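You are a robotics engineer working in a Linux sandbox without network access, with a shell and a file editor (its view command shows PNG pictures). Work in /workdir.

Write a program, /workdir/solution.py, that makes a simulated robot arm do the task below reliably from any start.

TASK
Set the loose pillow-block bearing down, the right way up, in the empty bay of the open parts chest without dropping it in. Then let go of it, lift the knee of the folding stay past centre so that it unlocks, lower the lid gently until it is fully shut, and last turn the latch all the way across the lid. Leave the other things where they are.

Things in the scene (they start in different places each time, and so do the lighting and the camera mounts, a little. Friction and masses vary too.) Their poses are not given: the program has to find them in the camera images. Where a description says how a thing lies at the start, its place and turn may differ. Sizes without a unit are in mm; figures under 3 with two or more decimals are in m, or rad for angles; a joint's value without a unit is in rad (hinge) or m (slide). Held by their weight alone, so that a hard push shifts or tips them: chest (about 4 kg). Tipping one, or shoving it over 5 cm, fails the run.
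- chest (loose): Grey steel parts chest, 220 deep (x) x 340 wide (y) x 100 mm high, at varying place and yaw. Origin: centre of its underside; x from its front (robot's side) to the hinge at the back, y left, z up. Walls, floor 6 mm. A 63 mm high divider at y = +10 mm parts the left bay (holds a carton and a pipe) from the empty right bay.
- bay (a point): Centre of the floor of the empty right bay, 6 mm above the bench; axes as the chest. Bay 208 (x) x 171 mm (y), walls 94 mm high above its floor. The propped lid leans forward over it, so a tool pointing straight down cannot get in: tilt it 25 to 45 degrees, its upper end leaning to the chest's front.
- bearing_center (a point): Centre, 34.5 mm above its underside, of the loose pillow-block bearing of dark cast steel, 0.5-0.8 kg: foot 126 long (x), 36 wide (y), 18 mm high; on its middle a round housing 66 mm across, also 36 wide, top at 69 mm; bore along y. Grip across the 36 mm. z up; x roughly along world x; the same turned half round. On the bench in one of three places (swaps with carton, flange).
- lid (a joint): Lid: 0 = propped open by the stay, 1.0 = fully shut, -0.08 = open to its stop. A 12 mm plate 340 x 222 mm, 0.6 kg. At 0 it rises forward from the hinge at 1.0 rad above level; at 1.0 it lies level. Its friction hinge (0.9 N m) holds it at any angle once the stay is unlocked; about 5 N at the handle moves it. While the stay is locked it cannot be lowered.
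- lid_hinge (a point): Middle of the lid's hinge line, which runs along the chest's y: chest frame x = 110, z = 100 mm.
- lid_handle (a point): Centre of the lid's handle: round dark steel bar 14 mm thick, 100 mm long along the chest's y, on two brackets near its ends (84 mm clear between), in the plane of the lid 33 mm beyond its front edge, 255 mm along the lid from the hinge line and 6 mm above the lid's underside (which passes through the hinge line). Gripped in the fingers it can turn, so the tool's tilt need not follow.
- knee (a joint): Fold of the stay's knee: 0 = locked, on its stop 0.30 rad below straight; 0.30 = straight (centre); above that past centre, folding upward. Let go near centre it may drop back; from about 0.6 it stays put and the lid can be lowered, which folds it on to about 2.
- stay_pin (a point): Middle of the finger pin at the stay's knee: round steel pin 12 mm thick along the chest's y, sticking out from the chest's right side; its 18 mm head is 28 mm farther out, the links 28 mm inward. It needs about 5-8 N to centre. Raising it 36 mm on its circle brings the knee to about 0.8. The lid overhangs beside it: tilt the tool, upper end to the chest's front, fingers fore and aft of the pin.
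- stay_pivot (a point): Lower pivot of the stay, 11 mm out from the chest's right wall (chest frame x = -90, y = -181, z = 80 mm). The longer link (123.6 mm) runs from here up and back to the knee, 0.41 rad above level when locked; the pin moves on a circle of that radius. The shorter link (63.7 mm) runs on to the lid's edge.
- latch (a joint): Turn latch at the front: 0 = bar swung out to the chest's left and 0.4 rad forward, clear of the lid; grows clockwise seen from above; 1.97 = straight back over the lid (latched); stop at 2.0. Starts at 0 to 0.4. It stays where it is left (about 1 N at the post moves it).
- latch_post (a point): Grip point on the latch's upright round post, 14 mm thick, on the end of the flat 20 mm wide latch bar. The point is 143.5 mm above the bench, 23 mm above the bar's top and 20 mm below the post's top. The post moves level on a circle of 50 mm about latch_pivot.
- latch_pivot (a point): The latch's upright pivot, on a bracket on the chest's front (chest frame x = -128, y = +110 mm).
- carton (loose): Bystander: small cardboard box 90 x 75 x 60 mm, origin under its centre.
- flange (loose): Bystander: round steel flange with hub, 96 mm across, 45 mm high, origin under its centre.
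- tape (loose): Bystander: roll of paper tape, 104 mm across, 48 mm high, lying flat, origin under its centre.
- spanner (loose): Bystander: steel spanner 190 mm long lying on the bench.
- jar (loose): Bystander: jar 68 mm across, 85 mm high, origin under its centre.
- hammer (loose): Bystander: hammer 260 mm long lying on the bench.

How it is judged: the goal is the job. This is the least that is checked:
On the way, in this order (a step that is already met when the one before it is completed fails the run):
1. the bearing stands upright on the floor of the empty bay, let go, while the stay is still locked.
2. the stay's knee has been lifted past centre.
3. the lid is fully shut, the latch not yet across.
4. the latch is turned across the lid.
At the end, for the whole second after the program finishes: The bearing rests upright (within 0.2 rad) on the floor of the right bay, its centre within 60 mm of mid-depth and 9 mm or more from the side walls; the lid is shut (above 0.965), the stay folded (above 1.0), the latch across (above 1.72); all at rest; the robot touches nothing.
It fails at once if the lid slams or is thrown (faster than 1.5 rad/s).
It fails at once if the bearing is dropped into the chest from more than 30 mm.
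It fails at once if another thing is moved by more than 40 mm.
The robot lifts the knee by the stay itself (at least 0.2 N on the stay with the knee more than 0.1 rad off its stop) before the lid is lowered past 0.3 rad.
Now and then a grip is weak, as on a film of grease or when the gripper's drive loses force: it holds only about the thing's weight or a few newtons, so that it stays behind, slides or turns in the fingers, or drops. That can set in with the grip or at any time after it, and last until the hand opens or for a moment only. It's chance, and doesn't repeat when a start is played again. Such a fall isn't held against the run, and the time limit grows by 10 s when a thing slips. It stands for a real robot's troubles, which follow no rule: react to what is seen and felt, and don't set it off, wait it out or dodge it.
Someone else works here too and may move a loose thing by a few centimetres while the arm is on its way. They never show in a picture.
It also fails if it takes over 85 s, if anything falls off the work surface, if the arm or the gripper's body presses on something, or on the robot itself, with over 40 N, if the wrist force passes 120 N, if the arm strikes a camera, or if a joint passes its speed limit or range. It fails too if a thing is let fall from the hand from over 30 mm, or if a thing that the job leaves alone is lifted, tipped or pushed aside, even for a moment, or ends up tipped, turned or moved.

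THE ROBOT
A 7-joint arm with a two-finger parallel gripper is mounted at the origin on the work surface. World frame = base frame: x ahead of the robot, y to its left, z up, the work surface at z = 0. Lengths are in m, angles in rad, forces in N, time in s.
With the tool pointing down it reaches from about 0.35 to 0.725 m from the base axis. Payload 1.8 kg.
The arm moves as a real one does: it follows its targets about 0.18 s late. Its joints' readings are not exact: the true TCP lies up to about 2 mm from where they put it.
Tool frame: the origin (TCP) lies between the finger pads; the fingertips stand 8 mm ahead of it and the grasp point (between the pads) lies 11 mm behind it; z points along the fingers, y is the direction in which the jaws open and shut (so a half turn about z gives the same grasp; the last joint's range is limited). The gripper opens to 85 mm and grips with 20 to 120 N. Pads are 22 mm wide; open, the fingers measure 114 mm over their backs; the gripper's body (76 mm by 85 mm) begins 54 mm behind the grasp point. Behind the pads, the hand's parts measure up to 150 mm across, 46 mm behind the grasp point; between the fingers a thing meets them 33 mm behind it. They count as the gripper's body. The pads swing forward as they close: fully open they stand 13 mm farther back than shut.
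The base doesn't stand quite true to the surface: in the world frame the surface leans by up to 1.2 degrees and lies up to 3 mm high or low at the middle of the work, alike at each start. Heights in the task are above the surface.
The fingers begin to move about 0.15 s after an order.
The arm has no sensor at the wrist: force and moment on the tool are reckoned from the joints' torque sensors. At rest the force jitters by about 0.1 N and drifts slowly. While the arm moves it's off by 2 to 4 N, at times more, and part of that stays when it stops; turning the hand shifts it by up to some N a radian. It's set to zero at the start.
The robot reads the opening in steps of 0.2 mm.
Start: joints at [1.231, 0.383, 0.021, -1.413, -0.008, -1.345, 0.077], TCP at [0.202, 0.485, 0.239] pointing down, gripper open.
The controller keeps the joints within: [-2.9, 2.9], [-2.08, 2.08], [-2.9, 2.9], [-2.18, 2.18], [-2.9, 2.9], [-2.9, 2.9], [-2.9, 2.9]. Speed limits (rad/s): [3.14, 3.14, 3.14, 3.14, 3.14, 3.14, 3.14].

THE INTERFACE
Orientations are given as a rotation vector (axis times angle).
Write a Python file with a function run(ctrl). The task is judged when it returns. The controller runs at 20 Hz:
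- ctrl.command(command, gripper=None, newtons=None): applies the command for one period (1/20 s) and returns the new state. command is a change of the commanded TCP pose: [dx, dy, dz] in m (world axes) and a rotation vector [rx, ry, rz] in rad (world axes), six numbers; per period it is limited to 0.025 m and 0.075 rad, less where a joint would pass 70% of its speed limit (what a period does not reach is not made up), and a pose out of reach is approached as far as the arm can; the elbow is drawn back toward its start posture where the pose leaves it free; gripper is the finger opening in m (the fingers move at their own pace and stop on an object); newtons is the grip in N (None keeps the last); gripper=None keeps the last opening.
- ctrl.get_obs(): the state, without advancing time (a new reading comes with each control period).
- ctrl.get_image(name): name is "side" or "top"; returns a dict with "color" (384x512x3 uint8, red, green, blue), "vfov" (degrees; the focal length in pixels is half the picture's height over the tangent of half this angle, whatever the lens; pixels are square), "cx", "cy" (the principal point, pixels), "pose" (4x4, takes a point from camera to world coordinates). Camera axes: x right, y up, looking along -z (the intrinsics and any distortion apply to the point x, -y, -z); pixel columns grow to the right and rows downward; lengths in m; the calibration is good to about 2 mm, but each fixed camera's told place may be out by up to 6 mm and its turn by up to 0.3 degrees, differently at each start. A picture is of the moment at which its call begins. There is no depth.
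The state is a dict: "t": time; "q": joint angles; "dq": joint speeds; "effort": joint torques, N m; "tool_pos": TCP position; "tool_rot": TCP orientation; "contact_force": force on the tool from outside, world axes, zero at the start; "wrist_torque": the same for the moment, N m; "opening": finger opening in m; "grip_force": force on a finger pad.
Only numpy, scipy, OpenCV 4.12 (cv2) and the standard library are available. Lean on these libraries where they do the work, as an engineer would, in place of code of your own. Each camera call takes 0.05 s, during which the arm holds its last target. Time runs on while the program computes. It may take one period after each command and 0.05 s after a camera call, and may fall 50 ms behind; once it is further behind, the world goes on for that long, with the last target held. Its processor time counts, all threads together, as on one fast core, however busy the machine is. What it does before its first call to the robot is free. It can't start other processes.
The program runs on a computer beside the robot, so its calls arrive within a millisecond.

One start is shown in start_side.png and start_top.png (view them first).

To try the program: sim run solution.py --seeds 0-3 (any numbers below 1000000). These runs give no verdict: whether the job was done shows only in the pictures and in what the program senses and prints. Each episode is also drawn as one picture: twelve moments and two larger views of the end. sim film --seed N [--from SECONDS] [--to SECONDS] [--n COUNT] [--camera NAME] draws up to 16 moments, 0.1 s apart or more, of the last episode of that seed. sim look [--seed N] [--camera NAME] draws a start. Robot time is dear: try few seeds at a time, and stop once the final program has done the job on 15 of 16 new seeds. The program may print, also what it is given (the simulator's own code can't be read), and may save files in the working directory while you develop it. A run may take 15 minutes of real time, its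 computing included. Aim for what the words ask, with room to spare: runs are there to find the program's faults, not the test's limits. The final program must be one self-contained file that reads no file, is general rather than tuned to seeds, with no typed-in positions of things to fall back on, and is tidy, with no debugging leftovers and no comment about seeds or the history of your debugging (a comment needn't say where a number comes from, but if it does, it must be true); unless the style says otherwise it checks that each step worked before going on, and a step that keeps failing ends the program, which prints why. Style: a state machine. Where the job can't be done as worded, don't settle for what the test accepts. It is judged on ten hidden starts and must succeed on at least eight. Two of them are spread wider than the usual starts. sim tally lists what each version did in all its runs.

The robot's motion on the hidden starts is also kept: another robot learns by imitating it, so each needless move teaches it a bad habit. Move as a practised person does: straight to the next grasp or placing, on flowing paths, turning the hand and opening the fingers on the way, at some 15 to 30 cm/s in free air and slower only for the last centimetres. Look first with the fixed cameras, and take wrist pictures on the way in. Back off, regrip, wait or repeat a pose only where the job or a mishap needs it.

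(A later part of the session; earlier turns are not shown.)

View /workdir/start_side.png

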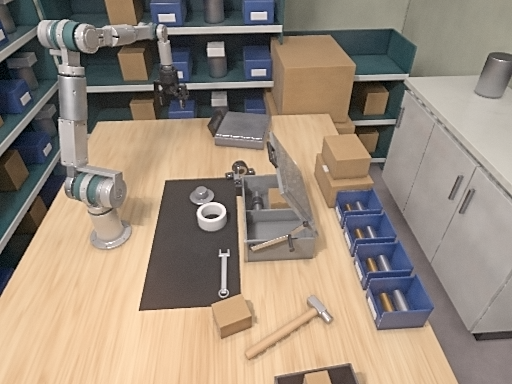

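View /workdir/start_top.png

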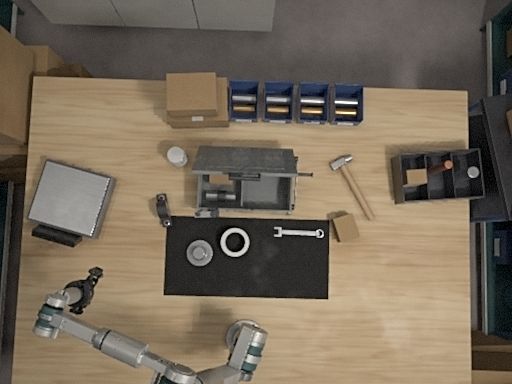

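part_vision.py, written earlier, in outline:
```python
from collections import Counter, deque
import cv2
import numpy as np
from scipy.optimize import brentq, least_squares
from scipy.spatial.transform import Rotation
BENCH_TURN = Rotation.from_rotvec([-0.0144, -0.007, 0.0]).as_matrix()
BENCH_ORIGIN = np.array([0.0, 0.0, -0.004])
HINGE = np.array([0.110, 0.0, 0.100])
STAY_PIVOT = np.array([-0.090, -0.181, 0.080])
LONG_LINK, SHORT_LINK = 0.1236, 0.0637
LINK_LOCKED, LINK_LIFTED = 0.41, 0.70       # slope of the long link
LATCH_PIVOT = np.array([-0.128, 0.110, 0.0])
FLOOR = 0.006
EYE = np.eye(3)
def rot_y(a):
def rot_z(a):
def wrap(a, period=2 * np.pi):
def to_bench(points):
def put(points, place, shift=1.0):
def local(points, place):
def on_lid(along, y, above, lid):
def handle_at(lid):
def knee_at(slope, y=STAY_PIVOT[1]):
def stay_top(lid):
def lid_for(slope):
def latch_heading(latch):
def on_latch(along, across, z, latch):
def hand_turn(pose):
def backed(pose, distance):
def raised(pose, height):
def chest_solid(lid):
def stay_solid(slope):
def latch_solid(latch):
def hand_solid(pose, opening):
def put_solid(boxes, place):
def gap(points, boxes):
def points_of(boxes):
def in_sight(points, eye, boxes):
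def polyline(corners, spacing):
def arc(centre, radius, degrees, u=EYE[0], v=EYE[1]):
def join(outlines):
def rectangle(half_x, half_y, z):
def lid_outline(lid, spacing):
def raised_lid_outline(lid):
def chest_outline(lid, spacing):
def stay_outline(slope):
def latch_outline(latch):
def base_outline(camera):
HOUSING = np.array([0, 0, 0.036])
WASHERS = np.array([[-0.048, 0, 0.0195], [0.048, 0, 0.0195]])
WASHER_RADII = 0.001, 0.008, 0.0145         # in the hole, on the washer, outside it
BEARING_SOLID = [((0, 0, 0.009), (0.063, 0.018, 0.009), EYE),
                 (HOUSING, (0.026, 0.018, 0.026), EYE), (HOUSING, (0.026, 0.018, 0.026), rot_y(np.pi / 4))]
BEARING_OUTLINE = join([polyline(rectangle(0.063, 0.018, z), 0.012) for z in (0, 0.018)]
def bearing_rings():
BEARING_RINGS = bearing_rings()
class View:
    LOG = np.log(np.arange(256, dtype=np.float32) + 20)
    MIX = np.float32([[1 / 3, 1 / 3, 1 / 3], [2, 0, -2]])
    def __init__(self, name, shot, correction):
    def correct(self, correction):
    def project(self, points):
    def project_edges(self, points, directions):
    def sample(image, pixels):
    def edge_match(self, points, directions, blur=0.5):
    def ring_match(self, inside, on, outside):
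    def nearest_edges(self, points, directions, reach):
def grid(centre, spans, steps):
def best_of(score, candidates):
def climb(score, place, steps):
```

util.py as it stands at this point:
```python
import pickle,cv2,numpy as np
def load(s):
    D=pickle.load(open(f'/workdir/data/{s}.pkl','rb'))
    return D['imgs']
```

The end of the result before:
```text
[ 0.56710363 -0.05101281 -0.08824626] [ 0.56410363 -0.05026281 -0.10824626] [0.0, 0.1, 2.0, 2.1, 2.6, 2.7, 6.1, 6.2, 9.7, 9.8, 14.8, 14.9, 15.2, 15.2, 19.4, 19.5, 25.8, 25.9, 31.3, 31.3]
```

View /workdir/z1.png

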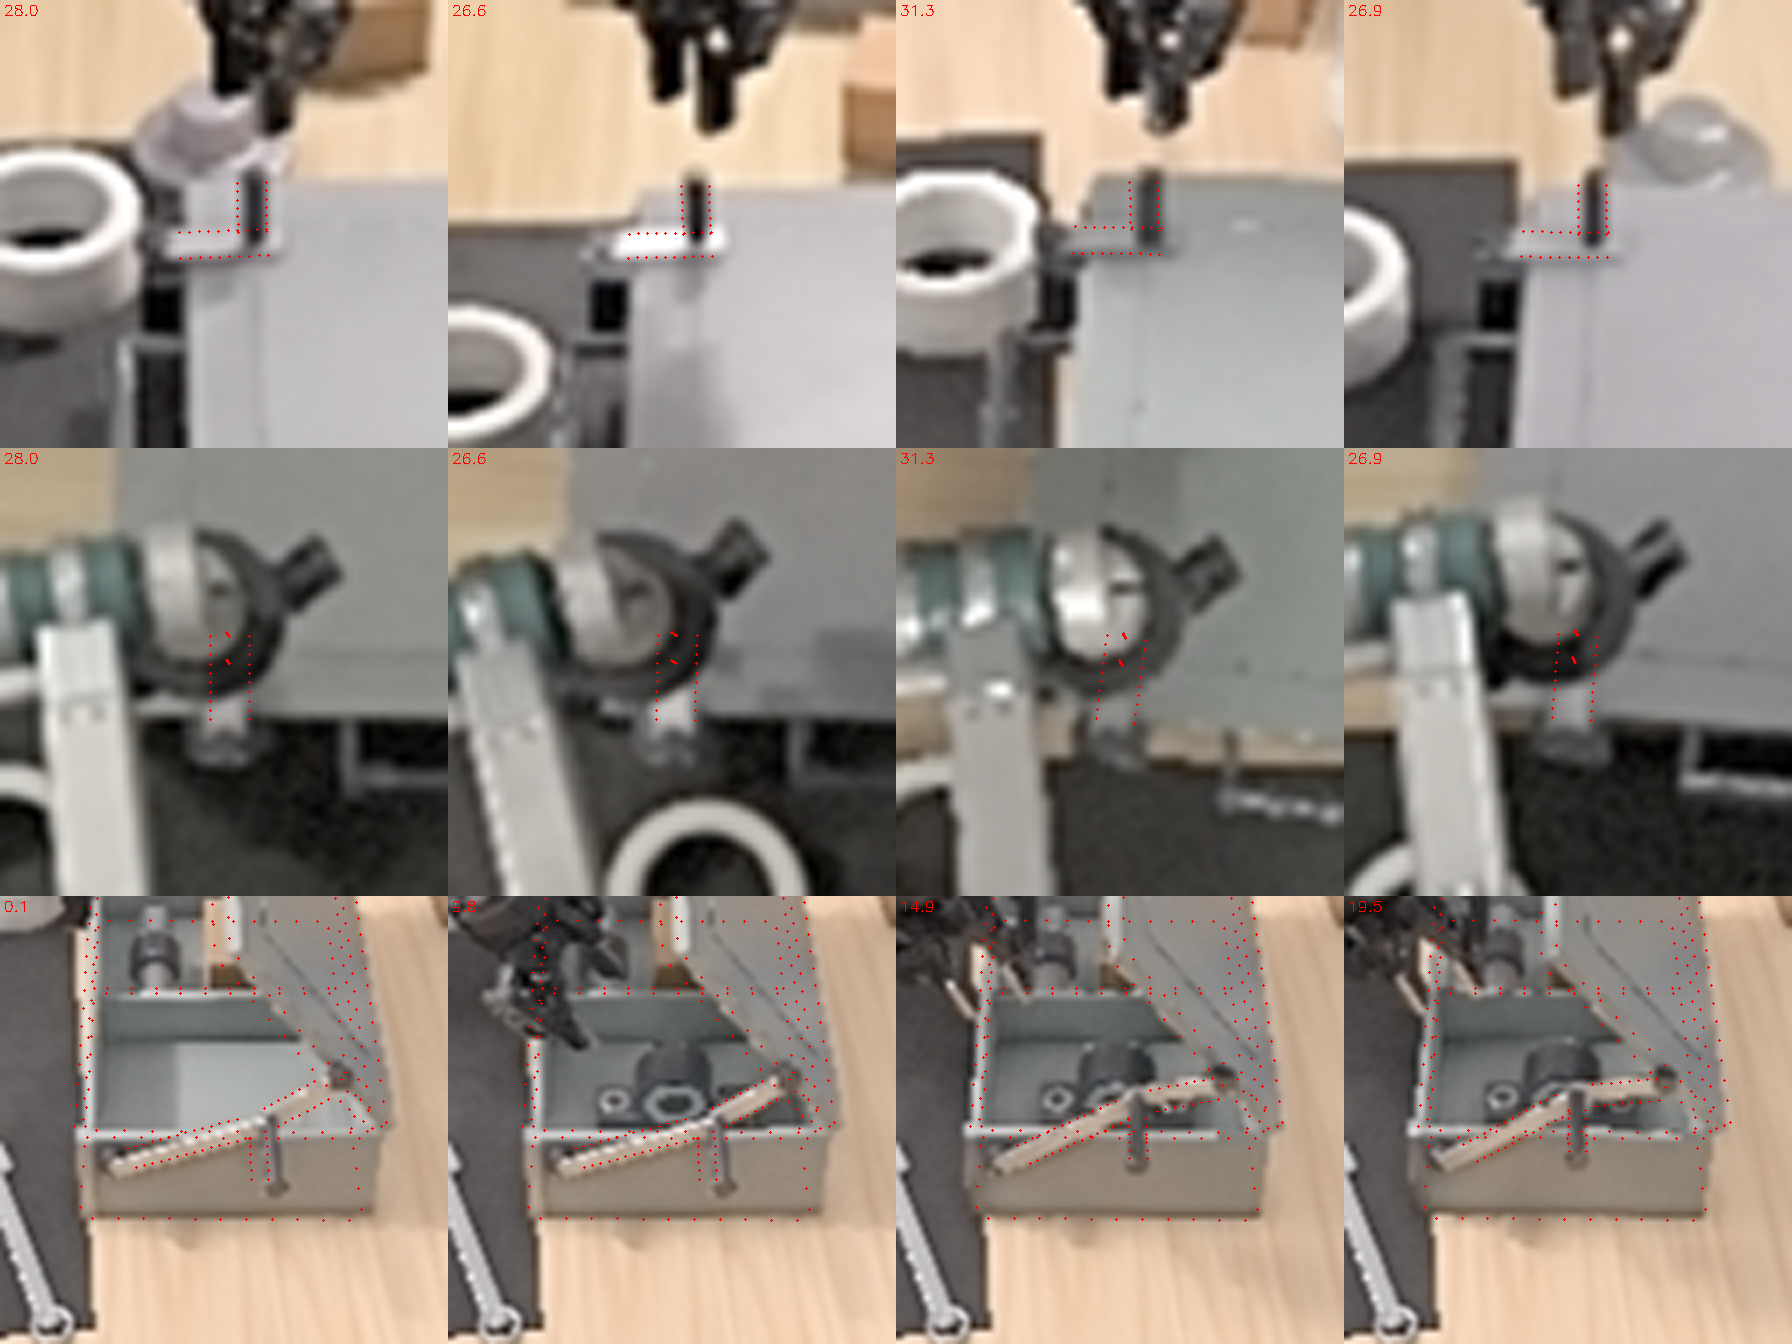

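```bash
cd /workdir; cat part_vision.py part_motion.py > hand.py; cat >> hand.py <<'E'
def run(ctrl):
    import pickle
    arm=Arm(ctrl);out=[]
    V=[View(n,ctrl.get_image(n),np.zeros(6)) for n in ('top','side')]
    p,_=find_chest(V[:1],(0.58,0,0),(0.144,0.264,0.48));p,co=calibrate(V,p)
    arm.move(np.r_[.44,.15,.3,0,0,.5],.3);arm.move(np.r_[.44,-.2,.3,0,0,0],.3)
    for spin,ops in ((0,(.058,)),(-np.pi/2,(.058,.036,.075))):
        arm.move(np.r_[.46,-.42,.3,np.pi/2,-.75,spin-np.pi/2],.3)
        for op in ops:
            arm.fingers(op);arm.run()
            for _ in range(8):arm.tick()
            out.append((arm.position,arm.turn,arm.opening,ctrl.get_image('side')))
    pickle.dump((out,co),open('/workdir/data/hand.pkl','wb'))
E
sed -i 's/np.pi\/2,-.75,spin/np.pi\/2,-.6,spin/' hand.py; sim run hand.py --seeds 0 | head -5; python3 - <<'E'
from part_vision import *
import pickle
out,co=pickle.load(open('data/hand.pkl','rb'));T=[]
for k,(p,R,op,i) in enumerate(out):
    v=View('side',i,co['side']);U,W=np.meshgrid(np.arange(-.09,.09,.0004),np.arange(-.18,.04,.0004));ax=R[:,0 if k==0 else 1]
    print(op,(v.eye-p)@R)
    im=v.sample(np.ascontiguousarray(i['color'][...,::-1]),v.project(p+U[...,None]*ax+W[...,None]*R[:,2])).copy()
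    for g in range(0,451,25): im[:,min(g,449):g+1]=im[:,min(g,449):g+1]//2+np.uint8([0,0,100 if g!=225 else 127])
    for g in range(0,550,25): im[g]=im[g]//2+np.uint8([0,127 if g==450 else 0,100])
    T.append(im)
cv2.imwrite('z1.png',np.hstack(T))
E
```

View /workdir/z1.png

```text
seed 0: ran (9.25 s, 0.25 s of it while the program computed)
  peaks (forces smoothed over 0.04 s; joint_speed as a share of its limit): {'wrist_N': 2.4, 'joint_speed': 0.43}
seed 0 drawn, picture: /workdir/pics/film_40_0.png
1 run
0.05808000000000001 [ 0.01055444  0.75126354 -0.23591722]
0.05808000000000001 [ 0.74983096 -0.00835816 -0.23385713]
0.036000000000000004 [ 0.74933591 -0.00980978 -0.23421257]
0.07088000000000001 [ 0.74956459 -0.01077818 -0.23572171]
```

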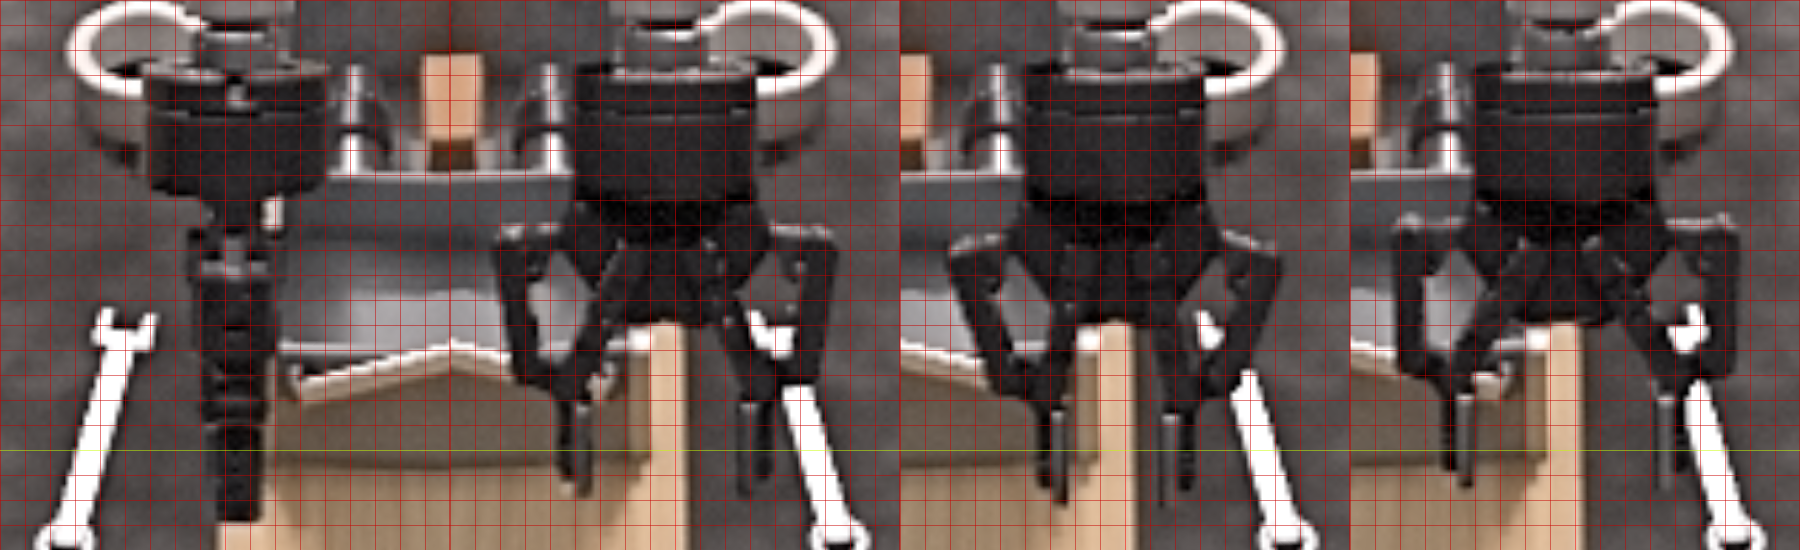

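```bash
cd /workdir; cat > tc.py <<'E'
import time,pickle,sys
exec(''.join(l for l in open('part_vision.py') if '# DEV' not in l))
from util import load
np.set_printoptions(precision=0,suppress=True,linewidth=200)
import glob,os
D={s:[(n,i) for n,i in load(s)[:2]] for s in range(24)};D.update({100+s:[(n,i) for n,i in load(s)[2:]] for s in range(24)})
for f in glob.glob('logs/*.pkl'):
    s=int(os.path.basename(f)[:-4])
    if s>23:D[1000+s]=[(i[1],i[2]) for i in pickle.load(open(f,'rb'))[1][:2]]
R={}
for s,ims in sorted(D.items()):
    V=[View(n,i,np.zeros(6)) for n,i in ims];t=time.process_time()
    p0,sc=find_chest(V[:1],(.58,0,0),(.144,.264,.48));p,co=calibrate(V,p0);t=time.process_time()-t
    sc2=[chest_score([v],p,0,spacing=.008)(p[None])[0] for v in V];q,_=climb(chest_score(V,p,0,spacing=.008),p,(.002,.002,.015));R[s]=p
    if not 100<=s<1000 or np.abs((p-R[s-100])*[1,1,.2]).max()>.0015: print(s,p*1000,(p0-p)*1000,(q-p)*1000,'%.2f | %.2f %.2f'%(sc,*sc2),co['top']*1000,co['side']*1000,'%.2f'%t)
E
python3 tc.py
```

```text
0 [595. -29. -41.] [ 3.  3. -4.] [-1.  1.  0.] 0.58 | 0.56 0.56 [-2. -2.  3. -1.  1.  0.] [ 2. -4.  3. -0. -2. -0.] 0.46
1 [593. -10. 135.] [-7. 13. -0.] [0. 1. 4.] 0.58 | 0.56 0.59 [ 2. -5.  3. -3. -2. -1.] [ 0. -1.  4.  1. -1.  1.] 0.41
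2 [ 591.  -94. -118.] [ 7. -0. -2.] [0. 0. 0.] 0.57 | 0.56 0.56 [-5.  1.  2. -0.  1.  1.] [-4. -6.  3.  0.  1.  0.] 0.41
3 [547. -39.  26.] [  4.  -5. -11.] [ 1.  1. -4.] 0.61 | 0.56 0.58 [-2.  3.  0.  2.  0. -0.] [-3. -2.  4.  1.  1.  1.] 0.43
4 [ 613.  -37. -122.] [ -4.  -2. -18.] [ 1.  0. -7.] 0.59 | 0.57 0.50 [ 2.  1.  4.  0. -1.  1.] [ 2. -0.  0.  0. -1. -2.] 0.45
5 [584. 135. -60.] [-0.  0. -0.] [0. 1. 0.] 0.59 | 0.56 0.59 [ 0.  1.  1. -0.  0.  1.] [ 1. -3. -0. -1.  0. -1.] 0.46
6 [ 553. -127.  -39.] [-4. -7. 34.] [ 0.  0. -4.] 0.55 | 0.58 0.59 [-0.  4.  0.  2. -1. -1.] [-2. -2.  1. -1.  0.  1.] 0.45
7 [561. -43. -80.] [ 1. -4.  5.] [ 1. -1.  0.] 0.56 | 0.55 0.56 [ 0.  3.  2.  1.  0. -0.] [ 2. -1.  0. -0. -1. -1.] 0.46
8 [ 514.    3. -135.] [ 0. -2. -0.] [ 1. -0.  0.] 0.61 | 0.59 0.50 [-1.  2.  1.  1. -1.  0.] [-0.  2.  2.  1. -1. -1.] 0.42
9 [592.  63. -77.] [ 7. -0. -3.] [0. 1. 0.] 0.57 | 0.53 0.55 [-4. -1. -0. -0.  2.  1.] [ 4. -5.  3. -0. -2. -1.] 0.44
10 [ 612.  -53. -103.] [-2. -0.  3.] [0. 0. 0.] 0.56 | 0.56 0.52 [ 0. -0.  3. -0. -1.  1.] [ 2. -7. -1. -2. -2. -0.] 0.42
11 [ 600.  -48. -138.] [-8. -4. -2.] [0. 0. 0.] 0.59 | 0.57 0.51 [ 4.  2.  4.  1. -2. -0.] [-0.  0. -1. -0. -1.  0.] 0.42
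12 [566.  -2. -86.] [ 4.  2. -9.] [ 0. -0.  7.] 0.57 | 0.50 0.49 [-1. -1.  1. -1.  0.  1.] [ 3.  0. -2. -0. -1. -2.] 0.41
13 [529.  59. -72.] [5. 3. 2.] [ 0. -1.  8.] 0.59 | 0.56 0.52 [-3. -1.  1. -1.  1.  0.] [ 3. -2. -1. -0. -2. -0.] 0.45
14 [570. -18. 110.] [-2.  2. -0.] [0. 0. 0.] 0.56 | 0.53 0.58 [ 1. -1.  1. -0. -1. -0.] [ 1.  1.  4.  1.  0. -0.] 0.45
15 [ 600.   45. -134.] [-2.  3.  4.] [ 1.  0. -4.] 0.53 | 0.51 0.51 [ 0. -1.  1. -1. -1. -0.] [ 2. -3.  3. -0. -0.  1.] 0.45
16 [609.  53. -43.] [-4. -7. -7.] [0. 1. 4.] 0.57 | 0.55 0.49 [ 1.  4.  2.  2. -2.  1.] [-0.  1.  2.  1.  1. -1.] 0.46
17 [555. -26. -36.] [-8.  6. -4.] [0. 1. 0.] 0.60 | 0.57 0.57 [ 3. -2.  1. -1. -2.  1.] [ 1. -1.  2.  1. -1. -0.] 0.40
18 [579.  70.  67.] [1. 2. 8.] [0. 0. 4.] 0.62 | 0.59 0.56 [-1. -1.  4. -1. -0.  0.] [ 1. -5. -1. -2. -0.  0.] 0.41
19 [ 608.   48. -125.] [ 4.  4. -5.] [ 1.  2. -4.] 0.53 | 0.50 0.48 [-2. -1.  3. -1.  0.  0.] [-1. -0.  2.  1. -0.  0.] 0.43
20 [580. -88.   9.] [-1. -5. -9.] [0. 0. 4.] 0.61 | 0.60 0.54 [ 0.  4.  2.  2. -1.  0.] [ 1. -0.  5.  2.  1. -1.] 0.43
21 [ 568.  108. -125.] [6. 6. 5.] [0. 1. 4.] 0.49 | 0.49 0.53 [-3. -3. -1. -2.  2.  0.] [ 2. -0.  3.  1. -1. -0.] 0.46
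22 [566.  58.  46.] [ -1.  -1. -11.] [ 0. -1.  0.] 0.53 | 0.53 0.51 [ 1.  1.  1.  0. -0. -0.] [ 2. -1. -2. -1. -1. -0.] 0.42
23 [ 579.   68. -118.] [-0. -8.  8.] [ 0. -1.  0.] 0.53 | 0.52 0.59 [ 0.  3.  2.  2. -0.  0.] [ 5.  1.  2.  1. -2. -2.] 0.46
1024 [528.  25.   8.] [-4.  7. -3.] [1. 0. 4.] 0.60 | 0.55 0.56 [ 3. -4.  2. -2. -2. -0.] [-0.  3.  4.  2. -1.  0.] 0.47
1025 [599. -86. -42.] [-6. -1.  7.] [ 0. -1.  0.] 0.51 | 0.50 0.55 [ 4.  1.  4.  1. -2. -1.] [-1. -4.  0. -1. -0.  2.] 0.46
1026 [567. -51. -88.] [-4.  2.  8.] [ 3.  2. 22.] 0.59 | 0.55 0.49 [ 2. -0.  1. -0. -2.  0.] [ 1. -0.  2.  0.  1. -0.] 0.52
1027 [557. -35. -55.] [ 5. -5. 20.] [1. 0. 0.] 0.57 | 0.54 0.58 [-3.  3.  1.  2.  1. -1.] [ 2. -1.  2.  0. -1.  1.] 0.47
```

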